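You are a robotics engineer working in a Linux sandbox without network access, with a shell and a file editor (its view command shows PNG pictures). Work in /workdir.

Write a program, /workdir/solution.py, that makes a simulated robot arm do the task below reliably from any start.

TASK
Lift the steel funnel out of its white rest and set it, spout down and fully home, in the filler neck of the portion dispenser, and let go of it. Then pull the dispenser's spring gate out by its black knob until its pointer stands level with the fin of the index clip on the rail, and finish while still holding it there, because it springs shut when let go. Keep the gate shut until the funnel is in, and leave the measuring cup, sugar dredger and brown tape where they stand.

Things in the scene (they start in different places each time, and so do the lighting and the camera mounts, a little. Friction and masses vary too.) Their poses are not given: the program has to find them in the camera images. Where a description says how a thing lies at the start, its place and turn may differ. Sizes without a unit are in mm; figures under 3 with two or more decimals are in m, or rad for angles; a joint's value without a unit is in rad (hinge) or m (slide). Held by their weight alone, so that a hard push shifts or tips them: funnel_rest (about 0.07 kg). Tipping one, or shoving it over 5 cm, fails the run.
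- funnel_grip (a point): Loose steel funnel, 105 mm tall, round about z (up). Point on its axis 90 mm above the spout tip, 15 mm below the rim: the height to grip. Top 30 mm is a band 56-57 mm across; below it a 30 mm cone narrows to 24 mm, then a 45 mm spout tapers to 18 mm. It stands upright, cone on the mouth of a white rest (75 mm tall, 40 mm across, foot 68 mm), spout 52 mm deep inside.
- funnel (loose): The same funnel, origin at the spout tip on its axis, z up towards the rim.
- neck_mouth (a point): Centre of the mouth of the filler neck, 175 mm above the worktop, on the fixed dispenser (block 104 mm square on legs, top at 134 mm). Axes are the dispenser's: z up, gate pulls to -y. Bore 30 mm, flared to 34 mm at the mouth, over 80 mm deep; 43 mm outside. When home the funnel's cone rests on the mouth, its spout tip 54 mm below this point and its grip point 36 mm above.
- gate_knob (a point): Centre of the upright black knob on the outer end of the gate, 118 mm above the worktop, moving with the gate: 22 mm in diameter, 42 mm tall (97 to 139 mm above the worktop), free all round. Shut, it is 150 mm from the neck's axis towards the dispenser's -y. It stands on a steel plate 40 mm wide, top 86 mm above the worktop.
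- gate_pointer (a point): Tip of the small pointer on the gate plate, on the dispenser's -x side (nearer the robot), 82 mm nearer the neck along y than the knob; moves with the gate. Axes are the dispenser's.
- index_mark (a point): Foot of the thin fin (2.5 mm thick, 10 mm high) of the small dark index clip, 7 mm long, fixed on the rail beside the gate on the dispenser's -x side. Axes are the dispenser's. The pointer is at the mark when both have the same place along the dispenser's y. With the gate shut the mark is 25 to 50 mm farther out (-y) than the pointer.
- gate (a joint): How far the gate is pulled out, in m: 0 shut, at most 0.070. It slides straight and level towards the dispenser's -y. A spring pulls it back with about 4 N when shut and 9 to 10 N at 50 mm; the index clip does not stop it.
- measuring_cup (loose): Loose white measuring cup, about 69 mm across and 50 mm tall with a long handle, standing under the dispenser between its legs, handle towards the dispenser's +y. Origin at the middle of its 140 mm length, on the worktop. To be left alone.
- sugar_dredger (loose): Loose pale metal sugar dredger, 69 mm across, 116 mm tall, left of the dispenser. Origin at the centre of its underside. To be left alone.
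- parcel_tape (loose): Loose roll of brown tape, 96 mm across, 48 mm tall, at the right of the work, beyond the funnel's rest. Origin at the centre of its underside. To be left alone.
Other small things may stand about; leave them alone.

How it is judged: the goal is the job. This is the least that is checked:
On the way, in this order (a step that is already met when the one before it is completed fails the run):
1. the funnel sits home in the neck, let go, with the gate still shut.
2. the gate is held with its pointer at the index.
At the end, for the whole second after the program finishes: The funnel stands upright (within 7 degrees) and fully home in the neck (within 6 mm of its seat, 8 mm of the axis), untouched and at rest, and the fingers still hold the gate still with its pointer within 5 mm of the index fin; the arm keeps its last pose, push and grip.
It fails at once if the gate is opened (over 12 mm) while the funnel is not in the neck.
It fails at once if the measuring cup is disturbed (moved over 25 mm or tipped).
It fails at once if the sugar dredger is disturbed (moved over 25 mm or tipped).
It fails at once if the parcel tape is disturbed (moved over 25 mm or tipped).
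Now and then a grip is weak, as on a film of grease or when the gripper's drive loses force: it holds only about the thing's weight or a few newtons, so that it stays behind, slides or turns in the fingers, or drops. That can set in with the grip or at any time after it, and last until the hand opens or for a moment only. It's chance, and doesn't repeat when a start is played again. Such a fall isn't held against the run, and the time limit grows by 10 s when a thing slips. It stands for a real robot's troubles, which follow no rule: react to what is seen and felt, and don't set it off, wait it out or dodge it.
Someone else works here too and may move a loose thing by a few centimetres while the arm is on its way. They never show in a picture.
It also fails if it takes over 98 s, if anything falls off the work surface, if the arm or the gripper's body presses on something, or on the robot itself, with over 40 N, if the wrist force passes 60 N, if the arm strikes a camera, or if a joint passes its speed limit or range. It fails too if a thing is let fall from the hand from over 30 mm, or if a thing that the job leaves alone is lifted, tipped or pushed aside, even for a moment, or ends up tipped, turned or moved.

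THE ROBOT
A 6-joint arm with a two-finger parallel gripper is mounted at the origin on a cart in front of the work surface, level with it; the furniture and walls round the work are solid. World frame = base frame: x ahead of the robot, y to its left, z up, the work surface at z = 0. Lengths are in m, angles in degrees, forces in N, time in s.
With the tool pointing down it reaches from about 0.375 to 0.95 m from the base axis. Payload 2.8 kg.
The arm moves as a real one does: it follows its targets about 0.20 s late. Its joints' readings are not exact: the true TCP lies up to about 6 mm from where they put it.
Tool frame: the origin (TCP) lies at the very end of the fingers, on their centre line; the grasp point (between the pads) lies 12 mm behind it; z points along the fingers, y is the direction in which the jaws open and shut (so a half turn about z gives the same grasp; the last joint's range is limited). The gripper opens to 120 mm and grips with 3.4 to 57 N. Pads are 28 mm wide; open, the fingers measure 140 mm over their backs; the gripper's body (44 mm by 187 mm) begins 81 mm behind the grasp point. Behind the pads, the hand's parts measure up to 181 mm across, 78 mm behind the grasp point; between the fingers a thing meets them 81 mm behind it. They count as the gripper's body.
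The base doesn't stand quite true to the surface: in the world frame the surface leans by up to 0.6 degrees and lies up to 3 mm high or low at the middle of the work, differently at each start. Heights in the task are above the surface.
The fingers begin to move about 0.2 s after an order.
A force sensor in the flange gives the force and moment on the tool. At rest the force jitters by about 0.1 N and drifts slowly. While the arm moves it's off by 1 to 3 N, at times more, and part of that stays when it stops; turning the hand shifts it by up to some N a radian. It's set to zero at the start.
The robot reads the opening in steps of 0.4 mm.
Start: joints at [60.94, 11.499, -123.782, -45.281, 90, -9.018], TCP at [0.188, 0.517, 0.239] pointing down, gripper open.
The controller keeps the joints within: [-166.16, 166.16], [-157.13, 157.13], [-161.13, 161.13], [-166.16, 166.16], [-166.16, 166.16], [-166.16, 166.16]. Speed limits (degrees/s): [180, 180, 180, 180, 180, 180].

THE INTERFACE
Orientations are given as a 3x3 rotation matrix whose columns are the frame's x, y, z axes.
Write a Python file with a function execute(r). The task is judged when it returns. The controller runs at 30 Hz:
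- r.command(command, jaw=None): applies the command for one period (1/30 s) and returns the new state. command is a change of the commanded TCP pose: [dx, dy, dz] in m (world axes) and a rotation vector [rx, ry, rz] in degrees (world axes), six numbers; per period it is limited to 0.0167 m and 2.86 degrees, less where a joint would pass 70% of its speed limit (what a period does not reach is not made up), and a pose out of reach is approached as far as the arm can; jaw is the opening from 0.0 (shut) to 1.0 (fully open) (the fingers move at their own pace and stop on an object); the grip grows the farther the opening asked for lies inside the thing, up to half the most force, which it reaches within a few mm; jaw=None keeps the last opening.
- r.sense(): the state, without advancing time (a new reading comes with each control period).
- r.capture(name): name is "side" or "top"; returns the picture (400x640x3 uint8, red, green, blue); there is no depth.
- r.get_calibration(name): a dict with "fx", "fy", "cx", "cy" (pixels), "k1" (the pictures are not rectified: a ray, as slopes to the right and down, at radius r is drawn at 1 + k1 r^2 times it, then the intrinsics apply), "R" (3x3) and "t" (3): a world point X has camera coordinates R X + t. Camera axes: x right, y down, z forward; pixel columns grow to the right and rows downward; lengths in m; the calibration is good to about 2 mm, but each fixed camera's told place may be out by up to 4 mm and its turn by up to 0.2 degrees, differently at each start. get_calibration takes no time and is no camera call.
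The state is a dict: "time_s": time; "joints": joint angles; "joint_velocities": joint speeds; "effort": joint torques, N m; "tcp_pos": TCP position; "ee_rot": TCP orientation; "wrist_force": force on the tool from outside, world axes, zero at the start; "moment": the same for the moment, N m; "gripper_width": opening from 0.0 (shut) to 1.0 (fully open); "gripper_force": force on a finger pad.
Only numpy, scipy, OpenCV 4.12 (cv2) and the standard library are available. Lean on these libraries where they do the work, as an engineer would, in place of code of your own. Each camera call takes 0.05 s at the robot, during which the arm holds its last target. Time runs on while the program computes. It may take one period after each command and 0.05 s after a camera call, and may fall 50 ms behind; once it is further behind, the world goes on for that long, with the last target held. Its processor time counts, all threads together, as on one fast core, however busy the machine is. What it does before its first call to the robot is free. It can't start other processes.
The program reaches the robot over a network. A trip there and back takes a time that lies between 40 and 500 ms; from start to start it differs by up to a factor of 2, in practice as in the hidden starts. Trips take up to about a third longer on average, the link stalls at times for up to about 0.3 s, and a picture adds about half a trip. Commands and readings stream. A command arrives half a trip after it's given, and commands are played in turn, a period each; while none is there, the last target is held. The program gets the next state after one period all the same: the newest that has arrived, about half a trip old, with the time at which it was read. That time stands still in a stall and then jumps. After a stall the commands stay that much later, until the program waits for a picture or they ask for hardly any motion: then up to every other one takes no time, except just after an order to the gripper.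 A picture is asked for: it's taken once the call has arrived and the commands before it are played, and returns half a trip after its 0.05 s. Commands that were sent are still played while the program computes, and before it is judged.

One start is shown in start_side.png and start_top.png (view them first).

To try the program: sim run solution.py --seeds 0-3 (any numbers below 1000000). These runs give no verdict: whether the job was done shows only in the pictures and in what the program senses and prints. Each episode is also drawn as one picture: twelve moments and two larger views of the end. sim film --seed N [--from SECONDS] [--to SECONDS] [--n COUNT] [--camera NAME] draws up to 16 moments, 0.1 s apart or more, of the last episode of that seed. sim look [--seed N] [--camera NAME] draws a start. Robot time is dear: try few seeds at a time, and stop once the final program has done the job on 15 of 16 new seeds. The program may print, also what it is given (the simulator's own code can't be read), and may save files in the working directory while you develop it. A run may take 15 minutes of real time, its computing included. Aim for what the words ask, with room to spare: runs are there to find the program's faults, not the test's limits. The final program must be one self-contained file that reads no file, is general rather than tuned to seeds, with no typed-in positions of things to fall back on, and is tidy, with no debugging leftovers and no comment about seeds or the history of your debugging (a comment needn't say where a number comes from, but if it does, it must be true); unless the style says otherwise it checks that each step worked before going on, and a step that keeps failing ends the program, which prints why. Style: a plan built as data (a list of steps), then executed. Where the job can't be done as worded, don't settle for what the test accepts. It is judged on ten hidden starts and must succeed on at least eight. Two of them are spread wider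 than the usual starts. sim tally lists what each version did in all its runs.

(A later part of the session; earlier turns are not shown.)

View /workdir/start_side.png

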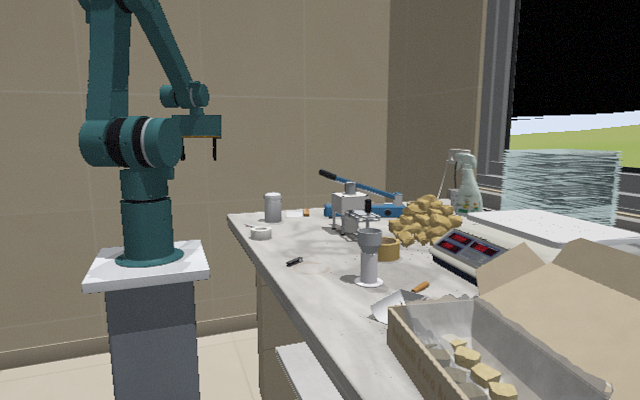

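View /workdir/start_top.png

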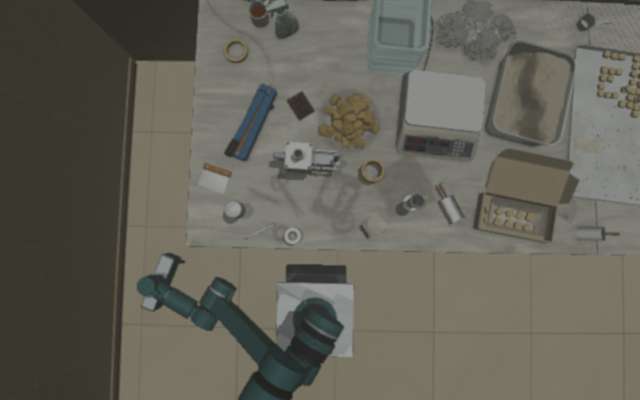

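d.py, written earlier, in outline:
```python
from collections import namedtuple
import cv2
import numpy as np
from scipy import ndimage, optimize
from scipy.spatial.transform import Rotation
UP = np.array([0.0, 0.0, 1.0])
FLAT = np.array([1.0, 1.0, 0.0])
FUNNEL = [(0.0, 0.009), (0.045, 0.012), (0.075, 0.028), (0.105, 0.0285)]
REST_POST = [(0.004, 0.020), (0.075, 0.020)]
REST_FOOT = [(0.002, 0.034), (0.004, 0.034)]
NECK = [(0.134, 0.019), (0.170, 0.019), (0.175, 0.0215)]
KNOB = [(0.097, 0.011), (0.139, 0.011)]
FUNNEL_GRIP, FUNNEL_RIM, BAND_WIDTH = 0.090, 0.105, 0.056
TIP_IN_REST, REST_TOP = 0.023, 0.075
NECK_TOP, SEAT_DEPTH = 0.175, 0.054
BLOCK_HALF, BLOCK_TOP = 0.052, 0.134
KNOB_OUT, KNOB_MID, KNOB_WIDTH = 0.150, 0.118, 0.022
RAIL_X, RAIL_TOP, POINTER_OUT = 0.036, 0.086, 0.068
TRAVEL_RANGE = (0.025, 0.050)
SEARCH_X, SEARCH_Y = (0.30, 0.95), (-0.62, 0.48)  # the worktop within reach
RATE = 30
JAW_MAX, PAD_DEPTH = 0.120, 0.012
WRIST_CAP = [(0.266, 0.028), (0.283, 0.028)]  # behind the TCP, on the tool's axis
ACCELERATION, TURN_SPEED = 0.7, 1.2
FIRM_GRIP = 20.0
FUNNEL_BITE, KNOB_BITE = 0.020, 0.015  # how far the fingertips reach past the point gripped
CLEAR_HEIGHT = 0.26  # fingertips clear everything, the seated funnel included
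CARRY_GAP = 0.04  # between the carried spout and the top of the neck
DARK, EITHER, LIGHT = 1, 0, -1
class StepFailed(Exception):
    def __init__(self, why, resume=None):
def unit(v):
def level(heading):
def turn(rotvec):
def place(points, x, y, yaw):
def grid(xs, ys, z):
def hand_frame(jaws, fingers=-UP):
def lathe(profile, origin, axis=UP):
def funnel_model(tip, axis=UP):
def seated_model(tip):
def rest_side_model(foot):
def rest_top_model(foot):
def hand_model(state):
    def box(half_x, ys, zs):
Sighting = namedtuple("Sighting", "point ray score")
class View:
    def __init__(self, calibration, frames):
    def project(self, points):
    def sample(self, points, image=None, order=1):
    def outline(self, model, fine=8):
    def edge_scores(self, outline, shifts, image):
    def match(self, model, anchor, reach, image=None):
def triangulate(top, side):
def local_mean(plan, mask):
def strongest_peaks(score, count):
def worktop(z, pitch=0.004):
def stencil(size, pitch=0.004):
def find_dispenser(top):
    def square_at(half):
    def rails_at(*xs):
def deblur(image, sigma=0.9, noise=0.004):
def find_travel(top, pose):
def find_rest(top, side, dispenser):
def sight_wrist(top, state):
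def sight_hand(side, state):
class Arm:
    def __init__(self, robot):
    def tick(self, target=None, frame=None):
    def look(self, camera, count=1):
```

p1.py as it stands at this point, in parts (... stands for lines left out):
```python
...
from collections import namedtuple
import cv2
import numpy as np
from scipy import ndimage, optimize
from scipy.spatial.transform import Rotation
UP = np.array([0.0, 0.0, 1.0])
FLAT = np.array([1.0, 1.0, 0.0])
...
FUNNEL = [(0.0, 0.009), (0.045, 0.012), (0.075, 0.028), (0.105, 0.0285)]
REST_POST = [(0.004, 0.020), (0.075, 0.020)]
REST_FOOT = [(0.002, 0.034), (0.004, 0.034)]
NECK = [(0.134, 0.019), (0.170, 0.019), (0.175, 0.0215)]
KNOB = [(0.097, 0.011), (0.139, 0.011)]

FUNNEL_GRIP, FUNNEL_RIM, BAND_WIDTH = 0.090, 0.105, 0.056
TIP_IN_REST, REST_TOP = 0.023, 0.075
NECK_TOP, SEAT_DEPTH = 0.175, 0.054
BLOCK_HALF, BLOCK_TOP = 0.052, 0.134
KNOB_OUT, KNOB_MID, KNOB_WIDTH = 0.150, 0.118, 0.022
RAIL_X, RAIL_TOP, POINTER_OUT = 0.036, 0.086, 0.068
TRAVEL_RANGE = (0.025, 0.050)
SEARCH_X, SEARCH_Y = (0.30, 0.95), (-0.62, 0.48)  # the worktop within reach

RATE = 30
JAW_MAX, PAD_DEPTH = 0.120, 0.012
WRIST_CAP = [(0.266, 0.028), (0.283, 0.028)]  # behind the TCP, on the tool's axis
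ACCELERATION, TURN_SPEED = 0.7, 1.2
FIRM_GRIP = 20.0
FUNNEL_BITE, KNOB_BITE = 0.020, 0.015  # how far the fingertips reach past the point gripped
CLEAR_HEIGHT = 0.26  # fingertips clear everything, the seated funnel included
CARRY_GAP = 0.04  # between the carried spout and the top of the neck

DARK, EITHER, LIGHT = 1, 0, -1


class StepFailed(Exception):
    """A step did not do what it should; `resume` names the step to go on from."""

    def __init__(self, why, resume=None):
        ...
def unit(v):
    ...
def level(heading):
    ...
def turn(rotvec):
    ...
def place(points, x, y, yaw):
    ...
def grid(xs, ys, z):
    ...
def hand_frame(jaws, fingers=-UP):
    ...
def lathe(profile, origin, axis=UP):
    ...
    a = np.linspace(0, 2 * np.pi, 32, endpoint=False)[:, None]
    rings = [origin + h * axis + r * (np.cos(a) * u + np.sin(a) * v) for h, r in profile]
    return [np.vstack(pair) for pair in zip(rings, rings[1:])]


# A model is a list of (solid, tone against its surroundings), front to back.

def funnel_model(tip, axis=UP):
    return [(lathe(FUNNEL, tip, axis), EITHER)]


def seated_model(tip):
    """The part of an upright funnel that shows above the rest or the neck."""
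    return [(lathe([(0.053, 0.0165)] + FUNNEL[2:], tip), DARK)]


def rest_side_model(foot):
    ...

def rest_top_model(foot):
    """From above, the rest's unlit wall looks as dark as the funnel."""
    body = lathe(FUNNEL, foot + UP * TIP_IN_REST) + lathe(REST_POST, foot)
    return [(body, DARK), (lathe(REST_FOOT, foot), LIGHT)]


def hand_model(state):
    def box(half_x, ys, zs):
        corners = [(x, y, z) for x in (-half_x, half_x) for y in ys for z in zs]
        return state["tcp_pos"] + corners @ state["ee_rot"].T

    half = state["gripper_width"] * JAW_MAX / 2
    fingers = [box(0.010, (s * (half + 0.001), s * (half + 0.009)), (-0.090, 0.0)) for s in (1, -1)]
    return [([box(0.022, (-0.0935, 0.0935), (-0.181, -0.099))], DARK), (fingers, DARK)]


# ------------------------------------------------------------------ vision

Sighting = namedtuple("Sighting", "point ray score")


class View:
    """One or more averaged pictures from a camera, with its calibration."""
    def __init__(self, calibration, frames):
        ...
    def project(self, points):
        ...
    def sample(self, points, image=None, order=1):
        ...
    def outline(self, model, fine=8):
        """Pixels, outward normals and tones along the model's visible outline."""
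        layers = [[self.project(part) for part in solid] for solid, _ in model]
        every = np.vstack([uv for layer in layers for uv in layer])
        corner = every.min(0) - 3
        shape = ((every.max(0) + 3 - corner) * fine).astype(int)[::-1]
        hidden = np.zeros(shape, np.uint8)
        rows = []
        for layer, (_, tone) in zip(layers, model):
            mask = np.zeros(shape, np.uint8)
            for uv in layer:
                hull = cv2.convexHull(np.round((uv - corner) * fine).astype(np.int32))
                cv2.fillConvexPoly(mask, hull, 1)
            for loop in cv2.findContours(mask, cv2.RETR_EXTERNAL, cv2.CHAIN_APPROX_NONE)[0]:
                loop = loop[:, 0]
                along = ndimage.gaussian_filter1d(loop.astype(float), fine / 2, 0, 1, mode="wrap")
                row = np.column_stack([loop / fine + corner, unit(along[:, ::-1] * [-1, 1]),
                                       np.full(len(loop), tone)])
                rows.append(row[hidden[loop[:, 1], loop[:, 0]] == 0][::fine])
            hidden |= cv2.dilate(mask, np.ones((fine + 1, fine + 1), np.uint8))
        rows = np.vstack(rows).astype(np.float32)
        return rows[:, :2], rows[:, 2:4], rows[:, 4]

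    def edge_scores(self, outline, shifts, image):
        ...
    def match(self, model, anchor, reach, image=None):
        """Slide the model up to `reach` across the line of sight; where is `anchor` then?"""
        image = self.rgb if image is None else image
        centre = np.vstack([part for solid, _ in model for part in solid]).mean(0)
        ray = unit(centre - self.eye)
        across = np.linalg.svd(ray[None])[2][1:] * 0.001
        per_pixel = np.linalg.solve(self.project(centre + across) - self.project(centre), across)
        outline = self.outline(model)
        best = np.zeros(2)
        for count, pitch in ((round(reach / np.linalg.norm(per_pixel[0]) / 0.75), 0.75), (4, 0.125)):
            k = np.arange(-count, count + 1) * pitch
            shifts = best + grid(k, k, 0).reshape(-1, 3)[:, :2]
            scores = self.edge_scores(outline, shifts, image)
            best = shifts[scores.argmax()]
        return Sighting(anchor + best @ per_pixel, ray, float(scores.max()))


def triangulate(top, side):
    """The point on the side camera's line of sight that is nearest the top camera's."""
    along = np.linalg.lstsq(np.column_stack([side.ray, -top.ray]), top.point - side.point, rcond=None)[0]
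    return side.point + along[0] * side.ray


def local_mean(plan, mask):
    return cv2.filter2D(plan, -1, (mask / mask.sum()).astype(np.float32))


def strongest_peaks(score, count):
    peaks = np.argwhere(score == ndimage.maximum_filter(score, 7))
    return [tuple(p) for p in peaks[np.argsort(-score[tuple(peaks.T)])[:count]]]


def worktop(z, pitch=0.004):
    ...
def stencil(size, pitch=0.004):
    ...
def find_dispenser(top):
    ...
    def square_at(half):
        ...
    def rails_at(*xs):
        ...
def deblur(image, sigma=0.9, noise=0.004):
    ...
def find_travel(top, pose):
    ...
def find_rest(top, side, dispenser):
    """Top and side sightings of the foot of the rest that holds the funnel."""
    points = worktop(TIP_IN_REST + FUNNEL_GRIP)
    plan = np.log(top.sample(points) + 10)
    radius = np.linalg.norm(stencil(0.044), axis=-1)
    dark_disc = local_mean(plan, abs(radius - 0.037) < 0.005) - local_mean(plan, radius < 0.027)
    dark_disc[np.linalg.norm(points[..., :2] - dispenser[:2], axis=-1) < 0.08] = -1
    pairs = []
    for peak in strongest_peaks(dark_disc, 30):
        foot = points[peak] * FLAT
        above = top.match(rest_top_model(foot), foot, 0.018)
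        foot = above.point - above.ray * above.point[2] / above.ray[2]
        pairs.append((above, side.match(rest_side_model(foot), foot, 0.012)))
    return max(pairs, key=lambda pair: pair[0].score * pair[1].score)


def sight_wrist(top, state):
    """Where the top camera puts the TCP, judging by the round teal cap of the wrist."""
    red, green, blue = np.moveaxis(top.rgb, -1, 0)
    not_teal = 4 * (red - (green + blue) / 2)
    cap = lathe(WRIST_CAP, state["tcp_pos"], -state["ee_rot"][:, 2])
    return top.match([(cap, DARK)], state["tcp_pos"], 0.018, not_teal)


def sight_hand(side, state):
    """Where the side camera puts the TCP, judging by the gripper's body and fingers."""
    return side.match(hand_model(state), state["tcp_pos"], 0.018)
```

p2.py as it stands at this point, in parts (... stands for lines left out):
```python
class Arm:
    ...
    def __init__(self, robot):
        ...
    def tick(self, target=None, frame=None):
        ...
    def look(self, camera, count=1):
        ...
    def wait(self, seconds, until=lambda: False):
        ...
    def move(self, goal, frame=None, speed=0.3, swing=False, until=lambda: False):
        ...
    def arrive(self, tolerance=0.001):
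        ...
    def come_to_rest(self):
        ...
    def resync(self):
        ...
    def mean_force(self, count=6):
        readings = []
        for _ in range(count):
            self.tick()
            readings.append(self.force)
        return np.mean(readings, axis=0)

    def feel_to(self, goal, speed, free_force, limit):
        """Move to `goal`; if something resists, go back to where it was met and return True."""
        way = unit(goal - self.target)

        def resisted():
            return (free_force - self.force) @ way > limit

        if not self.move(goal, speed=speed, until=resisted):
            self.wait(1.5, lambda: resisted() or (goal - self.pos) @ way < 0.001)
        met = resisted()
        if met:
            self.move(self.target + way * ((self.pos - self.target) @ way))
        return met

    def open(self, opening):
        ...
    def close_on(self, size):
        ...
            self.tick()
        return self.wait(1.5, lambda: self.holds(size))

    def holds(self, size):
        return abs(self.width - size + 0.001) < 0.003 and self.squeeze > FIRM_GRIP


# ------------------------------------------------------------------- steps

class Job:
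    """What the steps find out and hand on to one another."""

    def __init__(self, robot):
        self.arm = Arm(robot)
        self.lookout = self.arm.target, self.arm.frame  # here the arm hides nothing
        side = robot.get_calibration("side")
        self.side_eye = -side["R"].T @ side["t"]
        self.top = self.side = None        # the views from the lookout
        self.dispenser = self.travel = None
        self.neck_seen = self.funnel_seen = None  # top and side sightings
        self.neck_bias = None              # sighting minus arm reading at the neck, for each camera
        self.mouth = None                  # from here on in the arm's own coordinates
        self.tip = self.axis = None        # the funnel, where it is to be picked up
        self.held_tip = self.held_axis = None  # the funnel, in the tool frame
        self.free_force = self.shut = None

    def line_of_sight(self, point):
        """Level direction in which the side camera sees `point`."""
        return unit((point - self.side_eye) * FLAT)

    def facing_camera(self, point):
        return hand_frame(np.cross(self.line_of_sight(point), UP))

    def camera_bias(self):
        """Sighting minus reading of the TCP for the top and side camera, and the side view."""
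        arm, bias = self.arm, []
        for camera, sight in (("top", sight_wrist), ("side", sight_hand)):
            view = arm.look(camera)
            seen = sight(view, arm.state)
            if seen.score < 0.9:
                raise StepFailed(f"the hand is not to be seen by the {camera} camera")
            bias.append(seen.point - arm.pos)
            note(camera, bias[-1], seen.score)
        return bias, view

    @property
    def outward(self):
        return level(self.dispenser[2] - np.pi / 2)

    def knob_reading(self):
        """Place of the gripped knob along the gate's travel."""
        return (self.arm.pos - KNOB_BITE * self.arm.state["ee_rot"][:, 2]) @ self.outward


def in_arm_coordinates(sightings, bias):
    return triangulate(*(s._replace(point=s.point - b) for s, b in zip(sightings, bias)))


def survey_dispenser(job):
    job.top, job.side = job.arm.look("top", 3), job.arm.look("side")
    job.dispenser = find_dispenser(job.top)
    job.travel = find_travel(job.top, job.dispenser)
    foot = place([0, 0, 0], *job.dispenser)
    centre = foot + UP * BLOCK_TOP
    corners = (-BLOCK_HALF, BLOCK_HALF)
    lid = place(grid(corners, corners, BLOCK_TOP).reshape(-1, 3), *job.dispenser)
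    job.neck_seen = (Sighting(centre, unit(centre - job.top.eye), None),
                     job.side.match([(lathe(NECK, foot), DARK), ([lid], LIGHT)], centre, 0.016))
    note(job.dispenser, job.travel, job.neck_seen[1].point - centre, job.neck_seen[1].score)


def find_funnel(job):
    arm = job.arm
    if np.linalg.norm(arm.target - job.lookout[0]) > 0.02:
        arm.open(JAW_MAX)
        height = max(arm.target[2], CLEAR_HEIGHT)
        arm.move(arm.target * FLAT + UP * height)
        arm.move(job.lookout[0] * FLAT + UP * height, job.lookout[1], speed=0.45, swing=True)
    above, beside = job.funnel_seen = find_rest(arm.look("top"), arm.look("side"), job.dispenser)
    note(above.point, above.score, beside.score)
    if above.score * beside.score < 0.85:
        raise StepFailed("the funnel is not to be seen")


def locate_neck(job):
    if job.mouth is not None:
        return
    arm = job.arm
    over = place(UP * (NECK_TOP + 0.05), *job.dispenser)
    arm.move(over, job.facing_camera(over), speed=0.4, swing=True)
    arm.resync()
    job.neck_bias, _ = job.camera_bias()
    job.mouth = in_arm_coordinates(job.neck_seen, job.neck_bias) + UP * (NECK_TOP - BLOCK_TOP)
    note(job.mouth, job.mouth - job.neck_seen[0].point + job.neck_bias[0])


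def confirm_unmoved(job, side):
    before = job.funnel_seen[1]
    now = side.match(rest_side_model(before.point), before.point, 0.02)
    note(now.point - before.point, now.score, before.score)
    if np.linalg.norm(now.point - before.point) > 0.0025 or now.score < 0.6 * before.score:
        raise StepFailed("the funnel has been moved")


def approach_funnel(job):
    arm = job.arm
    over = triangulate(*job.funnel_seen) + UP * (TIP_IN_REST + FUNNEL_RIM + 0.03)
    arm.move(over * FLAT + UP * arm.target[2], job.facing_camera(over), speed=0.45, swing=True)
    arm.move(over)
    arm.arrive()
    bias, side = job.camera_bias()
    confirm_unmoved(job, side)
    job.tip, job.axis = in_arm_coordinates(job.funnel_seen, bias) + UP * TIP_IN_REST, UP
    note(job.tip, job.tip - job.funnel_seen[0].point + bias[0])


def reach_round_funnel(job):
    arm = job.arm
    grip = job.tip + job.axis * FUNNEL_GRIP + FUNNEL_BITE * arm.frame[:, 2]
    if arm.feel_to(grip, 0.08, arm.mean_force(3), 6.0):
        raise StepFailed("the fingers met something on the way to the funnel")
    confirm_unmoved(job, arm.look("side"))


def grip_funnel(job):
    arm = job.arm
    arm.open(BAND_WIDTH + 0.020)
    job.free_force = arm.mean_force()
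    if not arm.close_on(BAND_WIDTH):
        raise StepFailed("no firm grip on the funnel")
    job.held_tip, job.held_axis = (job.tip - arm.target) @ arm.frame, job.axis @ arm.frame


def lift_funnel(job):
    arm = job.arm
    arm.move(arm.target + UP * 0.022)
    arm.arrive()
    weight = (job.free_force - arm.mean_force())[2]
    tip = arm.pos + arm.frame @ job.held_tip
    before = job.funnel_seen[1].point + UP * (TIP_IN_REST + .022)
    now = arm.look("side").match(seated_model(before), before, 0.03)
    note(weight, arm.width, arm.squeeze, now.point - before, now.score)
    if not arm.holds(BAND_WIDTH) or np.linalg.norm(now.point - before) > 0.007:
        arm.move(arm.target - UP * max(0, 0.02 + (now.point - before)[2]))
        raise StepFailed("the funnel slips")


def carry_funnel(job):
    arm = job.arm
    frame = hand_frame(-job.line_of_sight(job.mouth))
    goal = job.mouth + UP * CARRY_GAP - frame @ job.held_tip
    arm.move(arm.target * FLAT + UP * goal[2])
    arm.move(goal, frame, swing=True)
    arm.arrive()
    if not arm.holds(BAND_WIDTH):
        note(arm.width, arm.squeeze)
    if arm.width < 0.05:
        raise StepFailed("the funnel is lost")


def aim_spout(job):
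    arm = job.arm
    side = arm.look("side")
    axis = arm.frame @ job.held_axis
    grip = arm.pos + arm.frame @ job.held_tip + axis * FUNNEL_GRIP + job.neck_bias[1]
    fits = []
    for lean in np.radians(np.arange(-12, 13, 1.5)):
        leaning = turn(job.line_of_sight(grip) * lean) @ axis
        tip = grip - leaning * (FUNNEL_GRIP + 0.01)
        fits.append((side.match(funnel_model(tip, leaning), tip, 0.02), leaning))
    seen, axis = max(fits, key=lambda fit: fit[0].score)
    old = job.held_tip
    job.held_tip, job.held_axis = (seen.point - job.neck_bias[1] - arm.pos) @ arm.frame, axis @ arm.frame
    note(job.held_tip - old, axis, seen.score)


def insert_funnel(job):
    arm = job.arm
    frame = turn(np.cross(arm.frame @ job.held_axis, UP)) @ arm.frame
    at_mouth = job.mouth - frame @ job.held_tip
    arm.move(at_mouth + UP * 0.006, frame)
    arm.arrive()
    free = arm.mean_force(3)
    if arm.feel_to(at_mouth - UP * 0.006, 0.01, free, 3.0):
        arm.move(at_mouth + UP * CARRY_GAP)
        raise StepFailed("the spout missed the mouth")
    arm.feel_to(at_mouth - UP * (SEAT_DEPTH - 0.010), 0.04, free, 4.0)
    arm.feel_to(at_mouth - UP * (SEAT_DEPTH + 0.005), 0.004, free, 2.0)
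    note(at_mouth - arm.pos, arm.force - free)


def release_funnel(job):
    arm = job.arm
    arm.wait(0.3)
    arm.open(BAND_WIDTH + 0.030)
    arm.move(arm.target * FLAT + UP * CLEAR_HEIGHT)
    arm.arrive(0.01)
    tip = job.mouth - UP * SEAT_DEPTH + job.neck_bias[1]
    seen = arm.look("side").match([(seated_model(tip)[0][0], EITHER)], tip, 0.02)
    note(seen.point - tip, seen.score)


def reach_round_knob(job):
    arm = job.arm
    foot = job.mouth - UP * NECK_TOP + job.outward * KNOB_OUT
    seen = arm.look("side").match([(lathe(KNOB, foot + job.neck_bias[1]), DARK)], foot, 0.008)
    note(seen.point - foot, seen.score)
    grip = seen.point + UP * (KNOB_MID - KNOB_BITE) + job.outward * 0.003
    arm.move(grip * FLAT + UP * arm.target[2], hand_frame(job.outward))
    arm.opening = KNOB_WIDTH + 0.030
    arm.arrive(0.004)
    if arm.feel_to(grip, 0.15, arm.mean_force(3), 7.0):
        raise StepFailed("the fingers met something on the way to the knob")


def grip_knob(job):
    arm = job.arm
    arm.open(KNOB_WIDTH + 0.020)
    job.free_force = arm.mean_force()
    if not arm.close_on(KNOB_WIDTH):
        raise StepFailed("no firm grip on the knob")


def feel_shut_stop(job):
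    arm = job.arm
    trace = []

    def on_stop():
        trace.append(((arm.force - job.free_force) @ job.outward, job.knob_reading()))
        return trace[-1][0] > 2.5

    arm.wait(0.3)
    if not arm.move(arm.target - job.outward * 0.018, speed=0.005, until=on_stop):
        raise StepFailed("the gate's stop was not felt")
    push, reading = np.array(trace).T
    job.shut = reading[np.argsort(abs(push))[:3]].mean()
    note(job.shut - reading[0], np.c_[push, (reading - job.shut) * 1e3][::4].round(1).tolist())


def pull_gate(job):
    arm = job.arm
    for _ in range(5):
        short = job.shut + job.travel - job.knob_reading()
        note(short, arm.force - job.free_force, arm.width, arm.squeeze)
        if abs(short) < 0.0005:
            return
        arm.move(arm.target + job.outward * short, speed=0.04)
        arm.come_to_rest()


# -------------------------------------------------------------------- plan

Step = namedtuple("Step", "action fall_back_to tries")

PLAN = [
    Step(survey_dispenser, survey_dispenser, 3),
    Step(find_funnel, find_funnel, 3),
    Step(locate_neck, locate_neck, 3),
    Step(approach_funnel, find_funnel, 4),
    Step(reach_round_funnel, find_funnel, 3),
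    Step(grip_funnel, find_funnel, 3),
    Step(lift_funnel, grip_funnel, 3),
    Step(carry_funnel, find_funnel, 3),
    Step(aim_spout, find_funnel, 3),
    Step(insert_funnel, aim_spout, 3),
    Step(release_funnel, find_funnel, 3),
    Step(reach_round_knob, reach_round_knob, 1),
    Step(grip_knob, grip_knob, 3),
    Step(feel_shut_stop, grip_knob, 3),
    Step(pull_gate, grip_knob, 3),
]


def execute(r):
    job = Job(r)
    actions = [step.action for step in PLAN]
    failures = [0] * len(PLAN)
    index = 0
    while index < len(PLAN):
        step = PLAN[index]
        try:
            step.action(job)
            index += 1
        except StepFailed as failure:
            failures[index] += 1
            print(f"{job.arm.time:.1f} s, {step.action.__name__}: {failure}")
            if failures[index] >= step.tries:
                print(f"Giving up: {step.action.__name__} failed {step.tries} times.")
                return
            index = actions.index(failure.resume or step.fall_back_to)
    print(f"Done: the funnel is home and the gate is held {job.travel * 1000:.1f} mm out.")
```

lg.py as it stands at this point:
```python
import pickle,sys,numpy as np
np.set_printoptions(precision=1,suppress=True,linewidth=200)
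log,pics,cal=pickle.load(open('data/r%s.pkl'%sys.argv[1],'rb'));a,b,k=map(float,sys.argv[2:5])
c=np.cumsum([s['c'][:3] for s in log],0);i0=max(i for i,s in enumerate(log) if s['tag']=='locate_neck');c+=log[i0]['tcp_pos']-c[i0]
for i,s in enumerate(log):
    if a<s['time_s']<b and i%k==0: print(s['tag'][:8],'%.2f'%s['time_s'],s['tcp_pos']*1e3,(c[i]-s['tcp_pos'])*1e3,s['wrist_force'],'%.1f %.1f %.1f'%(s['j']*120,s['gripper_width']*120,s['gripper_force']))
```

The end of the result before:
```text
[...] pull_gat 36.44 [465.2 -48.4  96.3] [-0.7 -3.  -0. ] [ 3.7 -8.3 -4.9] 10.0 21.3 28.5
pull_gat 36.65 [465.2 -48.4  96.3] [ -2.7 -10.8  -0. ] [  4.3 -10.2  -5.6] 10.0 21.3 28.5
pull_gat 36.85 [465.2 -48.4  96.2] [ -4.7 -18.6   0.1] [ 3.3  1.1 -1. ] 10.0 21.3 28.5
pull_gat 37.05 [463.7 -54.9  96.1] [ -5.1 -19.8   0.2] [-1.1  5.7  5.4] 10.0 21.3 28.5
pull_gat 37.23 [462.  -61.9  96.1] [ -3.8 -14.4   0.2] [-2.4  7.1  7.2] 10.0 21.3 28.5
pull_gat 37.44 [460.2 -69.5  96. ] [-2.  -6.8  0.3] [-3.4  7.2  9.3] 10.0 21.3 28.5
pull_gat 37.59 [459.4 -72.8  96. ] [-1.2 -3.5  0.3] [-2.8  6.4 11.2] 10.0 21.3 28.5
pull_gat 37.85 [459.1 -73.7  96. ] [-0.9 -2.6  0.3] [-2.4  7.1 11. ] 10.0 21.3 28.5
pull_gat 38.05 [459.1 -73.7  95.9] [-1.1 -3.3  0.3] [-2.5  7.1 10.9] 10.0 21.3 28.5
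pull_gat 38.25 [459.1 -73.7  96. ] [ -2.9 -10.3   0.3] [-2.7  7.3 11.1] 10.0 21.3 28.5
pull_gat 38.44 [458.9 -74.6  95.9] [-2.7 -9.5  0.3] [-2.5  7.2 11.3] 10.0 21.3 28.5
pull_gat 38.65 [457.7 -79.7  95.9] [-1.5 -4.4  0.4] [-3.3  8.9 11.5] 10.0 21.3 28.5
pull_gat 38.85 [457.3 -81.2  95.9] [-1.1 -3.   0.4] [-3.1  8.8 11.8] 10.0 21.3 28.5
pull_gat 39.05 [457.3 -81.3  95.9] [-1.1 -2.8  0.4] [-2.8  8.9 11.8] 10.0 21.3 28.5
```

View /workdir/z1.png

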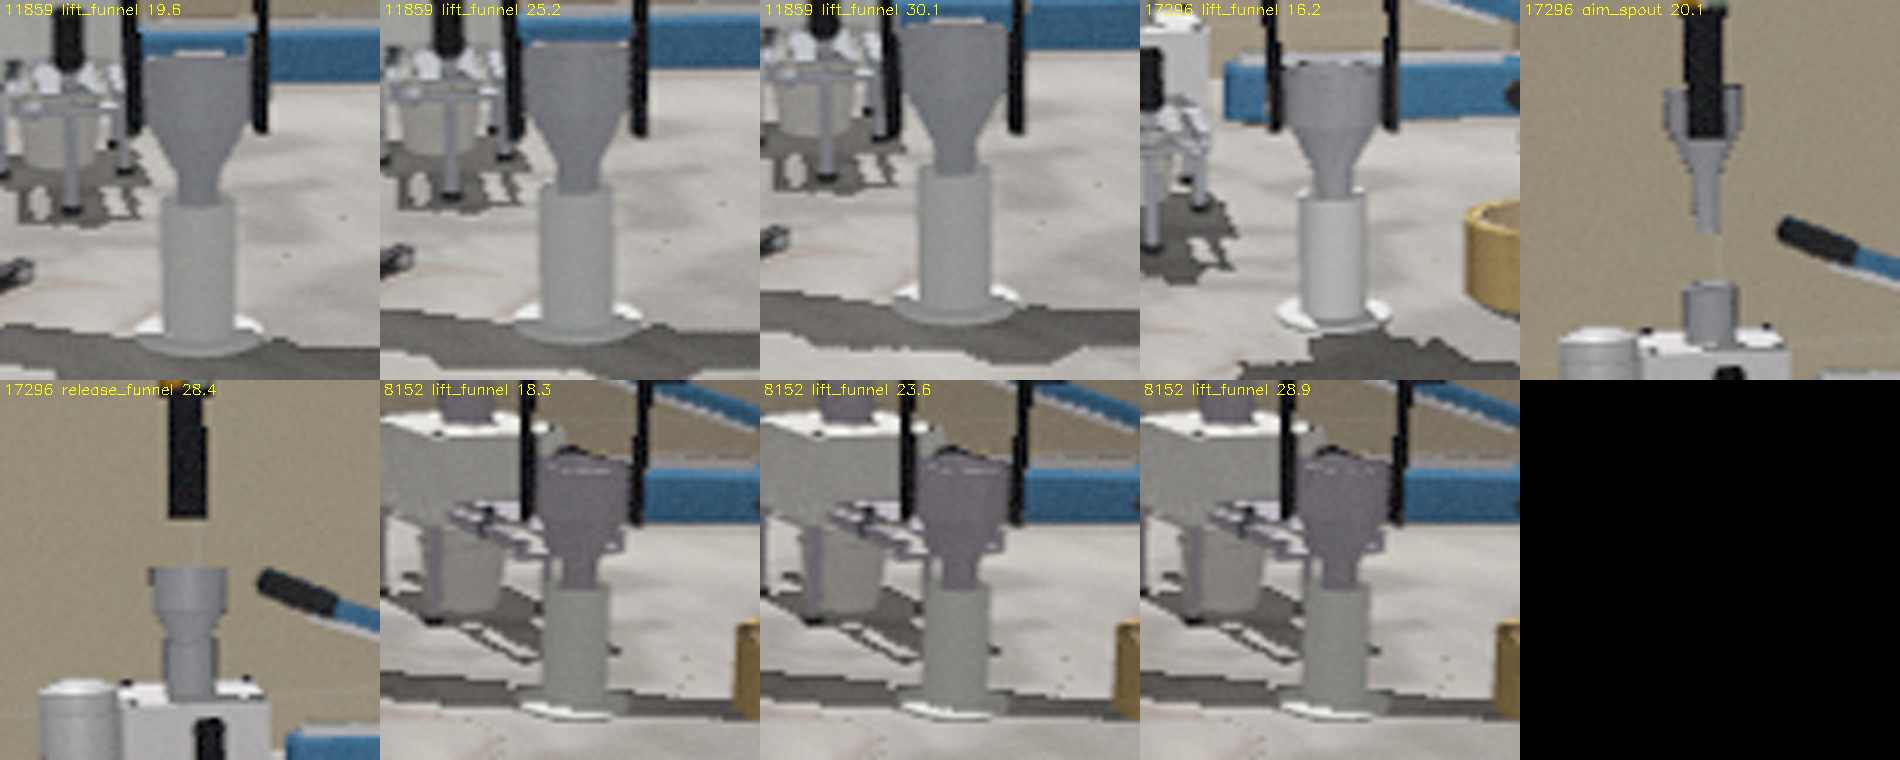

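```bash
cd /workdir; python3 - <<'E'
s=open('p1.py').read()
s=s.replace("DARK, EITHER, LIGHT = 1, 0, -1","DARK, EITHER, LIGHT, SCREEN = 1, 0, -1, None  # a screen only hides what is behind it\nIN_REST, FALLEN, IN_NECK = \"in its rest\", \"on its side\", \"in the neck\"")
s=s.replace('''            for loop in cv2.findContours(mask, cv2.RETR_EXTERNAL, cv2.CHAIN_APPROX_NONE)[0]:
''','''            loops = cv2.findContours(mask, cv2.RETR_EXTERNAL, cv2.CHAIN_APPROX_NONE)[0]
            for loop in loops if tone is not SCREEN else ():
''')
s=s.replace('''def seated_model(tip):''','''def seated_model(tip, tone=DARK):''').replace("FUNNEL[2:], tip), DARK)]","FUNNEL[2:], tip), tone)]")
s=s.replace("NECK_TOP, SEAT_DEPTH =","LYING_SLOPE, LYING_TIP = np.arctan(0.019 / 0.075), 0.009  # on its side, on band and spout tip\nNECK_TOP, SEAT_DEPTH =")
a=s.index("def hand_model");b=s.index("# ------------------------------------------------------------------ vision")
s=s[:a]+'''def hand_boxes(opening, margin=0.0):
    """Extents along the tool's x, y and z of the gripper's body and of its two fingers."""
    near, far = opening / 2 + 0.001, opening / 2 + 0.009
    return np.array([[(-0.022, 0.022), (-0.0935, 0.0935), (-0.181, -0.099)],
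                     [(-0.011, 0.011), (near, far), (-0.090, 0.0)],
                     [(-0.011, 0.011), (-far, -near), (-0.090, 0.0)]]) + [-margin, margin]


def box_points(box, count=2):
    return np.stack(np.meshgrid(*(np.linspace(*span, count) for span in box)), axis=-1).reshape(-1, 3)


def hand_model(tcp, frame, opening, tone=DARK, margin=0.0):
    return [([tcp + box_points(box) @ frame.T], tone) for box in hand_boxes(opening, margin)]


'''+s[b:]
s=s.replace('''    return side.match(hand_model(state), state["tcp_pos"], 0.018)''','''    model = hand_model(state["tcp_pos"], state["ee_rot"], state["gripper_width"] * JAW_MAX)
    return side.match(model, state["tcp_pos"], 0.018)''')
s=s.replace('''        every = np.vstack([uv for layer in layers for uv in layer])
''','''        every = self.project(shown_points(model))
''').replace("centre = np.vstack([part for solid, _ in model for part in solid]).mean(0)","centre = shown_points(model).mean(0)")
s=s.replace('''def funnel_model(''','''def shown_points(model):
    return np.vstack([part for solid, tone in model if tone is not SCREEN for part in solid])


def funnel_model(''')
s=s.replace('''def sight_wrist''','''def find_fallen(top, side, top_before, side_before):
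    """Top sighting of the tip, and axis, of the funnel lying where the pictures have changed."""
    top_change, side_change = top.rgb - top_before.rgb, side.rgb - side_before.rgb

    def fit(middle, heading, reach):
        axis = np.cos(LYING_SLOPE) * level(heading) + np.sin(LYING_SLOPE) * UP
        tip = (middle - 0.07 * axis) * FLAT + UP * LYING_TIP
        above = top.match(funnel_model(tip, axis), tip, reach, top_change)
        tip = at_height(above, LYING_TIP)
        beside = side.match(funnel_model(tip, axis), tip, 0.010, side_change)
        return above.score * (beside.score + 0.5), tip + 0.07 * axis, heading, above, axis

    points = worktop(0.025)
    changed = np.minimum(top.sample(points, abs(top_change).mean(-1)), 15)
    spots = strongest_peaks(local_mean(changed, np.linalg.norm(stencil(0.03), axis=-1) < 0.03), 5, 13)
    fits = [fit(points[spot], heading, 0.035) for spot in spots for heading in np.radians(range(0, 360, 15))]
    fits.sort(key=lambda f: -f[0])
    fits = [fit(middle, heading + change, 0.006) for _, middle, heading, _, _ in fits[:4]
            for change in np.radians(range(-10, 11, 2))]
    score, _, _, above, axis = max(fits, key=lambda f: f[0])
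    return above._replace(score=score), axis


def sight_wrist''')
s=s.replace('''def strongest_peaks(score, count):''','''def strongest_peaks(score, count, spacing=7):''').replace("maximum_filter(score, 7)","maximum_filter(score, spacing)")
s=s.replace("above.point - above.ray * above.point[2] / above.ray[2]","at_height(above, 0.0)")
s=s.replace('''def local_mean''','''def at_height(sighting, z):
    return sighting.point + sighting.ray * (z - sighting.point[2]) / sighting.ray[2]


def local_mean''')
s=s.replace("JAW_MAX, PAD_DEPTH = 0.120, 0.012","JAW_MAX = 0.120")
s=s.replace("CARRY_GAP = 0.04 ","TRIAL_LIFT = 0.025  # leaves the spout well inside the rest\nFALLEN_OPENING = 0.080\nCARRY_GAP = 0.035 ")
open('p1.py','w').write(s)

s=open('p2.py').read()
s=s[:s.index("# ------------------------------------------------------------------- steps")]
s=s.replace('''    def feel_to(self, goal, speed, free_force, limit):''','''    def feel_to(self, goal, speed, free_force, limit, abort=lambda: False):''').replace("return (free_force - self.force) @ way > limit","return (free_force - self.force) @ way > limit or abort()")
s=s.replace('''        way = unit(goal - self.target)
''','''        if np.linalg.norm(goal - self.target) < 0.0002:
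            return False
        way = unit(goal - self.target)
''')
s+='''# ------------------------------------------------------------------- steps

class Job:
    """What the steps find out and hand on to one another."""

    def __init__(self, robot):
        self.arm = Arm(robot)
        self.lookout = self.arm.target, self.arm.frame  # from here the arm hides nothing
        self.where = IN_REST                   # where the funnel was last found
        # As the cameras have it:
        self.top = self.side = None            # the first views
        self.dispenser = self.travel = None    # (x, y, yaw); gate travel to the index
        self.lid_seen = self.rest_seen = None  # top and side sightings
        self.fallen_seen = None                # top sighting of the spout tip
        self.neck_bias = self.pick_bias = None
        # As the arm has it:
        self.mouth = None
        self.tip = self.axis = None            # the funnel where it is picked up
        self.held_tip = self.held_axis = None  # the funnel in the tool frame
        self.misses = 0
        self.knob_grip = self.free_force = self.shut = None

    @property
    def outward(self):
        return level(self.dispenser[2] - np.pi / 2)

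    def line_of_sight(self, point):
        """Level direction in which the side camera sees `point`."""
        return unit((point - self.side.eye) * FLAT)

    def facing_camera(self, point):
        return hand_frame(np.cross(self.line_of_sight(point), UP))

    def camera_bias(self):
        """Sighting minus reading of the TCP for the top and the side camera; the side view."""
        arm, bias = self.arm, []
        for camera, sight in (("top", sight_wrist), ("side", sight_hand)):
            view = arm.look(camera)
            seen = sight(view, arm.state)
            if seen.score < 0.9:
                raise StepFailed(f"the {camera} camera does not show the hand")
            bias.append(seen.point - arm.pos)
        note(*bias)
        return bias, view

    def funnel_lost(self):
        return self.arm.width < BAND_WIDTH - 0.010

    def sight_held(self, bias, leans, screens=()):
        """Update the funnel's pose in the hand from the side view; return how far it has slid."""
        arm = self.arm
        side = arm.look("side")
        if self.funnel_lost():
            raise StepFailed("the funnel has slipped out of the fingers", find_funnel)
        tcp, frame = arm.pos + bias[1], arm.state["ee_rot"]
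        screens = hand_model(tcp, frame, arm.width, SCREEN, 0.005) + list(screens)
        grip = tcp + frame @ (self.held_tip + self.held_axis * FUNNEL_GRIP)
        fits = []
        for lean in np.radians(leans):
            axis = turn(self.line_of_sight(grip) * lean) @ frame @ self.held_axis
            for slide in np.arange(-0.005, 0.031, 0.005):
                tip = grip - axis * (FUNNEL_GRIP + slide)
                fits.append((side.match(screens + funnel_model(tip, axis), tip, 0.003), axis))
        seen, axis = max(fits, key=lambda fit: fit[0].score)
        slid = (tcp + frame @ self.held_tip - seen.point)[2]
        note(seen.point - tcp - frame @ self.held_tip, axis, seen.score, arm.width, arm.squeeze)
        self.held_tip, self.held_axis = (seen.point - tcp) @ frame, axis @ frame
        return slid

    def funnel_is_home(self, side):
        tip = self.mouth - UP * SEAT_DEPTH + self.neck_bias[1]
        seen = side.match(seated_model(tip, EITHER), tip, 0.012)
        note(seen.point - tip, seen.score)
        return seen.score > 0.75 and np.linalg.norm(seen.point - tip) < 0.006

    def knob_reading(self):
        """Place of the gripped knob along the gate's travel."""
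        return (self.arm.pos - KNOB_BITE * self.arm.state["ee_rot"][:, 2]) @ self.outward

    def spring_pull(self):
        return (self.free_force - self.arm.force) @ self.outward


def unbiased(sighting, bias):
    return sighting._replace(point=sighting.point - bias)


def survey_dispenser(job):
    job.top, job.side = job.arm.look("top", 4), job.arm.look("side", 2)
    job.dispenser = find_dispenser(job.top)
    job.travel = find_travel(job.top, job.dispenser)
    foot = place([0, 0, 0], *job.dispenser)
    centre = foot + UP * BLOCK_TOP
    span = (-BLOCK_HALF, BLOCK_HALF)
    lid = place(grid(span, span, BLOCK_TOP).reshape(-1, 3), *job.dispenser)
    job.lid_seen = (Sighting(centre, unit(centre - job.top.eye), None),
                    job.side.match([(lathe(NECK, foot), DARK), ([lid], LIGHT)], centre, 0.016))
    note(job.dispenser, job.travel, job.lid_seen[1].point - centre, job.lid_seen[1].score)
    if job.lid_seen[1].score < 0.8:
        raise StepFailed("the side camera does not show the neck")


def withdraw(job):
    """Go back to the lookout. Shut fingers may be inside the funnel, so they rise before opening."""
    arm = job.arm
    if np.linalg.norm(arm.target - job.lookout[0]) < 0.02:
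        return
    if not job.funnel_lost():
        arm.open(max(arm.opening, FALLEN_OPENING))
    arm.move(arm.target * FLAT + UP * max(arm.target[2], CLEAR_HEIGHT))
    arm.opening = JAW_MAX
    arm.move(*job.lookout, speed=0.45, swing=True)
    arm.arrive(0.01)


def find_funnel(job):
    """Look for the funnel in the neck, in its rest and on the worktop."""
    withdraw(job)
    top, side = job.arm.look("top"), job.arm.look("side")
    if job.held_tip is not None and job.funnel_is_home(side):
        job.where = IN_NECK
        return
    above, beside = find_rest(top, side, job.dispenser)
    tip = beside.point + UP * TIP_IN_REST
    bowl = side.match(seated_model(tip), tip, 0.003)
    note(above.point, above.score, beside.score, bowl.score)
    if job.held_tip is not None:
        seen, axis = find_fallen(top, side, job.top, job.side)
        note(seen.point, axis, seen.score)
        if seen.score > 1.6:
            job.where, job.fallen_seen, job.axis = FALLEN, seen, axis
            return
    if above.score * beside.score < 0.8:
        raise StepFailed("the funnel is neither in its rest, in the neck nor on its side in view")
    job.where, job.rest_seen, job.axis = IN_REST, (above, beside), UP


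def locate_neck(job):
    """Show the hand over the neck, to learn where the mouth is in the arm's own readings."""
    if job.mouth is not None:
        return
    arm = job.arm
    over = place(UP * (NECK_TOP + 0.05), *job.dispenser)
    arm.move(over, job.facing_camera(over), speed=0.4, swing=True)
    arm.resync()
    job.neck_bias, _ = job.camera_bias()
    job.mouth = triangulate(*map(unbiased, job.lid_seen, job.neck_bias)) + UP * (NECK_TOP - BLOCK_TOP)
    note(job.mouth, job.mouth - job.lid_seen[0].point + job.neck_bias[0])


def confirm_unmoved(job, side):
    before = job.rest_seen[1]
    now = side.match(rest_side_model(before.point), before.point, 0.02)
    note(now.point - before.point, now.score, before.score)
    if np.linalg.norm(now.point - before.point) > 0.0022 or now.score < 0.7 * before.score:
        raise StepFailed("the funnel is no longer where it was seen")


def hover_over_rest(job):
    arm = job.arm
    over = triangulate(*job.rest_seen) + UP * (TIP_IN_REST + FUNNEL_RIM + 0.025)
    arm.move(over * FLAT + UP * arm.target[2], job.facing_camera(over), speed=0.45, swing=True)
    arm.move(over)
    arm.arrive()
    job.pick_bias, side = job.camera_bias()
    confirm_unmoved(job, side)
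    job.tip = triangulate(*map(unbiased, job.rest_seen, job.pick_bias)) + UP * TIP_IN_REST


def clearance(job, points):
    """Least distance of the points from the dispenser and from the rest."""
    local = (points - place([0, 0, 0], *job.dispenser)) @ turn(UP * job.dispenser[2])
    boxes = [(local, 0.052, 0.052, BLOCK_TOP), (local, 0.022, 0.022, NECK_TOP),
             (local + [0, 0.11, 0], 0.042, 0.058, RAIL_TOP + 0.01),
             (local + [0, KNOB_OUT, 0], 0.011, 0.011, KNOB[-1][0]),
             (points - job.rest_seen[0].point, 0.02, 0.02, REST_TOP)]
    return min(np.linalg.norm(np.clip(abs(p) - size, 0, None), axis=-1).min() for p, *size in boxes)


def hover_over_fallen(job):
    """Lean the hand towards the rim, so that it need not lie flat once the funnel is upright."""
    arm = job.arm
    grip = at_height(job.fallen_seen, LYING_TIP) + job.axis * FUNNEL_GRIP
    rimward = unit(job.axis * FLAT)
    jaws = np.cross(rimward, UP) * np.copysign(1, rimward @ grip)  # keeps the last joint mid-range
    hand = np.vstack([box_points(box, 8) for box in hand_boxes(FALLEN_OPENING, 0.003)]) + UP * FUNNEL_BITE
    frames = [hand_frame(jaws, -np.cos(lean) * UP - np.sin(lean) * rimward)
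              for lean in np.radians([25, 35, 15, 45, 8])]
    room = [min(clearance(job, grip + hand @ frame.T), 0.015) for frame in frames]
    note(room)
    if max(room) <= 0:
        raise StepFailed("the funnel lies where the hand has no room")
    frame = frames[np.argmax(room)]
    arm.move(grip * FLAT + UP * CLEAR_HEIGHT, hand_frame(jaws), speed=0.45, swing=True)
    arm.arrive()
    job.pick_bias, _ = job.camera_bias()
    job.tip = at_height(unbiased(job.fallen_seen, job.pick_bias[0]), job.mouth[2] - NECK_TOP + LYING_TIP)
    arm.opening = FALLEN_OPENING
    over = job.tip + job.axis * FUNNEL_GRIP + FUNNEL_BITE * frame[:, 2] + UP * 0.07
    arm.move(over * FLAT + UP * CLEAR_HEIGHT, frame)
    if arm.feel_to(over, 0.15, arm.mean_force(), 8.0):
        raise StepFailed("the hand met something above the funnel")


def reach_round_funnel(job):
    arm = job.arm
    grip = job.tip + job.axis * FUNNEL_GRIP + FUNNEL_BITE * arm.frame[:, 2]
    if arm.feel_to(grip, 0.05, arm.mean_force(3), 5.0):
        raise StepFailed("the fingers met something on the way to the funnel")
    if job.where == IN_REST:
        confirm_unmoved(job, arm.look("side"))


def grip_funnel(job):
    arm = job.arm
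    arm.open(BAND_WIDTH + 0.020)
    job.held_tip, job.held_axis = (job.tip - arm.target) @ arm.frame, job.axis @ arm.frame
    if not arm.close_on(BAND_WIDTH):
        raise StepFailed(f"no firm grip ({arm.width * 1000:.0f} mm, {arm.squeeze:.0f} N)")


def try_lift(job):
    """Lift a little and see that the funnel has come along; if not, set it back."""
    arm = job.arm
    start, held = arm.target, (job.held_tip, job.held_axis)
    arm.move(start + UP * TRIAL_LIFT)
    arm.arrive(0.003)
    slid = job.sight_held(job.pick_bias, [0], [(lathe(REST_POST, job.rest_seen[1].point), SCREEN)])
    job.held_tip, job.held_axis = held
    if slid > 0.007 or not arm.holds(BAND_WIDTH):
        arm.feel_to(start + UP * np.clip(slid, 0.002, TRIAL_LIFT), 0.015, arm.mean_force(3), 3.0)
        raise StepFailed("the grip on the funnel is weak")


def carry_funnel(job):
    """Bring the funnel upright over the neck."""
    arm = job.arm
    if job.where == IN_REST:  # the jaws centre it in depth, and the side camera sees the rest
        frame = hand_frame(-job.line_of_sight(job.mouth))
    else:  # with the jaws in line with the arm, the wrist leans sideways freely
        frame = Rotation.align_vectors(UP, job.axis)[0].as_matrix() @ arm.frame
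        side = np.copysign(1, frame[:, 1] @ arm.target)
        frame = Rotation.align_vectors([UP, side * unit(job.mouth * FLAT)], [UP, frame[:, 1]])[0].as_matrix() @ frame
    goal = job.mouth + UP * CARRY_GAP - frame @ job.held_tip
    if (arm.move(arm.target * FLAT + UP * goal[2], until=job.funnel_lost)
            or arm.move(goal, frame, swing=True, until=job.funnel_lost)):
        raise StepFailed("the funnel has slipped out of the fingers")
    arm.arrive()


def enter_mouth(job):
    """Aim the spout as the side camera shows it, and feel it into the mouth."""
    arm = job.arm
    job.sight_held(job.neck_bias, [0, -2, 2, -5, 5, -9, 9, -14, 14])
    frame = turn(np.cross(arm.frame @ job.held_axis, UP)) @ arm.frame
    nudge = job.line_of_sight(job.mouth) * (0.0, 0.007, -0.007)[job.misses % 3]
    at_mouth = job.mouth + nudge - frame @ job.held_tip
    arm.move(at_mouth + UP * 0.007, frame, until=job.funnel_lost)
    arm.arrive()
    free = arm.mean_force(3)
    blocked = (arm.feel_to(at_mouth - UP * 0.006, 0.008, free, 3.0, job.funnel_lost)
               or arm.feel_to(at_mouth - UP * 0.030, 0.025, free, 4.0, job.funnel_lost))
    if job.funnel_lost():
        raise StepFailed("the funnel has slipped out of the fingers", find_funnel)
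    if blocked and (at_mouth - arm.target)[2] < 0.012:
        job.misses += 1
        arm.move(at_mouth + UP * CARRY_GAP)
        arm.arrive()
        raise StepFailed("the spout missed the mouth")


def seat_funnel(job):
    """Lower the cone on to the mouth, giving way sideways wherever it rubs."""
    arm = job.arm
    seat = (job.mouth - arm.frame @ job.held_tip)[2] - SEAT_DEPTH
    for _ in range(6):
        speed, floor = (0.012, seat + 0.008) if arm.target[2] > seat + 0.012 else (0.004, seat - 0.001)
        met = arm.feel_to(arm.target * FLAT + UP * floor, speed, job.free_force, 2.0, job.funnel_lost)
        push = arm.mean_force() - job.free_force
        note(met, arm.target[2] - seat, push)
        if job.funnel_lost():
            raise StepFailed("the funnel has slipped out of the fingers")
        sideways = np.linalg.norm(push * FLAT)
        if arm.target[2] < seat + 0.003 or (met and push[2] > 3 * sideways + 2):
            break
        if sideways > 1.5:
            arm.move(arm.target + 0.0012 * unit(push * FLAT))
    arm.wait(0.3)


def release_funnel(job):
    arm = job.arm
    if job.funnel_lost():
        raise StepFailed("the funnel has slipped out of the fingers")
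    arm.open(BAND_WIDTH + 0.030)
    arm.move(arm.target * FLAT + UP * CLEAR_HEIGHT)
    arm.arrive(0.01)
    if not job.funnel_is_home(arm.look("side")):
        raise StepFailed("the funnel is not home in the neck")


def reach_round_knob(job):
    """The jaws close along the gate's travel, so that a finger, not friction, takes the spring."""
    arm = job.arm
    foot = job.mouth - UP * NECK_TOP + job.outward * KNOB_OUT
    seen = arm.look("side").match([(lathe(KNOB, foot + job.neck_bias[1]), DARK)], foot, 0.008)
    note(seen.point - foot, seen.score)
    if seen.score < 1.0:
        raise StepFailed("the side camera does not show the knob")
    # Erring outward, the closing jaws draw the gate a little rather than press on its stop.
    job.knob_grip = seen.point + UP * (KNOB_MID - KNOB_BITE) + job.outward * 0.003
    over = job.knob_grip * FLAT + UP * CLEAR_HEIGHT
    arm.move(arm.target * FLAT + UP * CLEAR_HEIGHT)
    arm.move(over, hand_frame(job.outward), swing=True)
    arm.opening = KNOB_WIDTH + 0.030
    arm.arrive(0.004)
    if arm.feel_to(job.knob_grip, 0.12, arm.mean_force(3), 7.0):
        arm.move(over)
        raise StepFailed("the fingers met something on the way to the knob")


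def grip_knob(job):
    """Take a fresh grip, easing the gate back first if it is already drawn."""
    arm = job.arm
    arm.move(job.knob_grip, speed=0.04)
    arm.come_to_rest()
    arm.open(KNOB_WIDTH + 0.024)
    arm.wait(0.2)
    job.free_force = arm.mean_force()
    if not arm.close_on(KNOB_WIDTH):
        raise StepFailed(f"no firm grip ({arm.width * 1000:.0f} mm, {arm.squeeze:.0f} N)")


def feel_shut_stop(job):
    """The gate's zero is where its stop takes the spring's pull off the hand."""
    arm = job.arm
    trace = []

    def on_stop():
        trace.append((job.spring_pull(), job.knob_reading()))
        return trace[-1][0] < -1.5

    arm.move(arm.target + job.outward * 0.002)
    arm.come_to_rest()
    if not arm.move(arm.target - job.outward * 0.020, speed=0.005, until=on_stop):
        raise StepFailed("the gate's stop was not felt")
    if not arm.holds(KNOB_WIDTH):
        raise StepFailed("the grip on the knob is weak")
    pull, reading = np.array(trace).T
    if pull[0] < 1.0:
        job.knob_grip = job.knob_grip + job.outward * 0.004
        raise StepFailed("the grip presses the gate on its stop")
    job.shut = reading[np.argsort(abs(pull))[:3]].mean()
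    note(reading[0] - job.shut, pull[0], reading[-1] - job.shut)


def pull_gate(job):
    """The arm gives under the spring, so pull in stages until the reading is right."""
    arm = job.arm
    for _ in range(6):
        short = job.shut + job.travel - job.knob_reading()
        if abs(short) < 0.0006:
            return
        arm.move(arm.target + job.outward * short, speed=0.04, until=lambda: not arm.holds(KNOB_WIDTH))
        arm.come_to_rest()
        if not arm.holds(KNOB_WIDTH):
            raise StepFailed("the grip on the knob is weak")


def check_hold(job):
    arm = job.arm
    if arm.wait(0.4, lambda: not arm.holds(KNOB_WIDTH)):
        raise StepFailed("the grip on the knob is weak")
    note(job.shut + job.travel - job.knob_reading(), job.spring_pull(), arm.force - job.free_force, arm.width)
    if job.spring_pull() < 3.0:
        raise StepFailed("the gate's spring is not felt")
    if abs(job.shut + job.travel - job.knob_reading()) > 0.0015:
        raise StepFailed("the gate is not at the index", pull_gate)


# -------------------------------------------------------------------- plan

Step = namedtuple("Step", "action on_failure tries when", defaults=[4, (IN_REST, FALLEN, IN_NECK)])
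TO_FETCH = (IN_REST, FALLEN)

PLAN = [
    Step(survey_dispenser, on_failure=survey_dispenser),
    Step(find_funnel, on_failure=find_funnel),
    Step(locate_neck, on_failure=locate_neck),
    Step(hover_over_rest, on_failure=find_funnel, when=(IN_REST,)),
    Step(hover_over_fallen, on_failure=find_funnel, when=(FALLEN,), tries=2),
    Step(reach_round_funnel, on_failure=find_funnel, when=TO_FETCH),
    Step(grip_funnel, on_failure=find_funnel, when=TO_FETCH),
    Step(try_lift, on_failure=find_funnel, when=(IN_REST,)),
    Step(carry_funnel, on_failure=find_funnel, when=TO_FETCH),
    Step(enter_mouth, on_failure=enter_mouth, when=TO_FETCH),
    Step(seat_funnel, on_failure=find_funnel, when=TO_FETCH),
    Step(release_funnel, on_failure=find_funnel, when=TO_FETCH),
    Step(reach_round_knob, on_failure=reach_round_knob, tries=2),
    Step(grip_knob, on_failure=grip_knob),
    Step(feel_shut_stop, on_failure=grip_knob),
    Step(pull_gate, on_failure=grip_knob),
    Step(check_hold, on_failure=grip_knob),
]


def execute(r):
    job = Job(r)
    actions = [step.action for step in PLAN]
    failures = [0] * len(PLAN)
    index = 0
    while index < len(PLAN):
        step = PLAN[index]
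        try:
            if job.where in step.when:
                step.action(job)
            index += 1
        except StepFailed as failure:
            failures[index] += 1
            print(f"{job.arm.time:.1f} s, {step.action.__name__}: {failure}")
            if failures[index] >= step.tries:
                print(f"Giving up: {step.action.__name__} failed {step.tries} times.")
                return
            index = actions.index(failure.resume or step.on_failure)
    print(f"Done: the funnel is home and the gate is held {job.travel * 1000:.1f} mm out.")
'''
s=s.replace('''    free = arm.mean_force(3)
    blocked''','''    free = job.free_force = arm.mean_force(3)
    blocked''')
open('p2.py','w').write(s)
E
cat p1.py p2.py dev.py > d.py
cat > t.py <<'E'
import pickle,time,d,scipy
from d import *
print(scipy.__version__)
d.note=lambda *a:print(*a)
for nm in (11859,17296,8152):
    log,pics,cal=pickle.load(open('data/r%s.pkl'%nm,'rb'))
    V=lambda tag,n:[(View(cal[n],[p[2]]),p[3]) for p in pics if p[0].startswith(tag) and p[1]==n]
    top,side=V('find','top')[0][0],V('find','side')[0][0];R=find_rest(top,side,find_dispenser(top))
    v,s=V('approach','side')[0];b=sight_hand(v,s).point-s['tcp_pos']
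    v,s=V('lift','side')[0]
    class Rb:
        sense=lambda self:s
        capture=lambda self,n:v.rgb
        get_calibration=lambda self,n:cal[n]
    for off in(0,.012,.024):
        j=Job(Rb());j.side=side;j.held_tip=UP*(.07-off);j.held_axis=-UP;t=time.process_time()
        print(off,j.sight_held([0,b],[0],[(lathe(REST_POST,R[1].point),SCREEN)]),time.process_time()-t)
E
python3 t.py
```

```text
1.16.1
[0.0002 0.0004 0.0018] [ 0.0001 -0.0001  1.    ] 1.879532814025879 0.05568887408394403 28.48570557991536
0 -0.00179493643373025 0.018905066999999942
[ 0.0005  0.0009 -0.0105] [ 0.0001 -0.0001  1.    ] 1.8710047006607056 0.05568887408394403 28.48570557991536
0.012 0.010514627446940886 0.018931275999999997
[ 0.0003  0.0005 -0.0223] [ 0.0001 -0.0001  1.    ] 1.877516269683838 0.05568887408394403 28.48570557991536
0.024 0.022307983913507787 0.01935536700000018
[-0.0001 -0.0001 -0.0007] [-0.     -0.0004  1.    ] 1.8279876708984375 0.05643637574950033 28.488956086803228
0 0.0006681418507375261 0.019545545999999803
[ 0.0001 -0.0006 -0.0123] [-0.     -0.0004  1.    ] 1.8486521244049072 0.05643637574950033 28.488956086803228
0.012 0.012341071618348305 0.017959599999999742
[ 0.      0.0001 -0.0247] [-0.     -0.0004  1.    ] 1.8319110870361328 0.05643637574950033 28.488956086803228
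0.024 0.024665962708543203 0.018346258999999865
[-0.0002  0.0009 -0.0016] [ 0.0006 -0.0005  1.    ] 1.4713177680969238 0.054567621585609585 28.504575820021188
0 0.0016080229173436392 0.022843851000000193
[-0.0002  0.0006 -0.013 ] [ 0.0006 -0.0005  1.    ] 1.4614611864089966 0.054567621585609585 28.504575820021188
0.012 0.012971437450688218 0.022204817999999626
[ 0.0006 -0.0005 -0.026 ] [ 0.0006 -0.0005  1.    ] 1.440476417541504 0.054567621585609585 28.504575820021188
0.024 0.025988426183473134 0.022789362000000146
```

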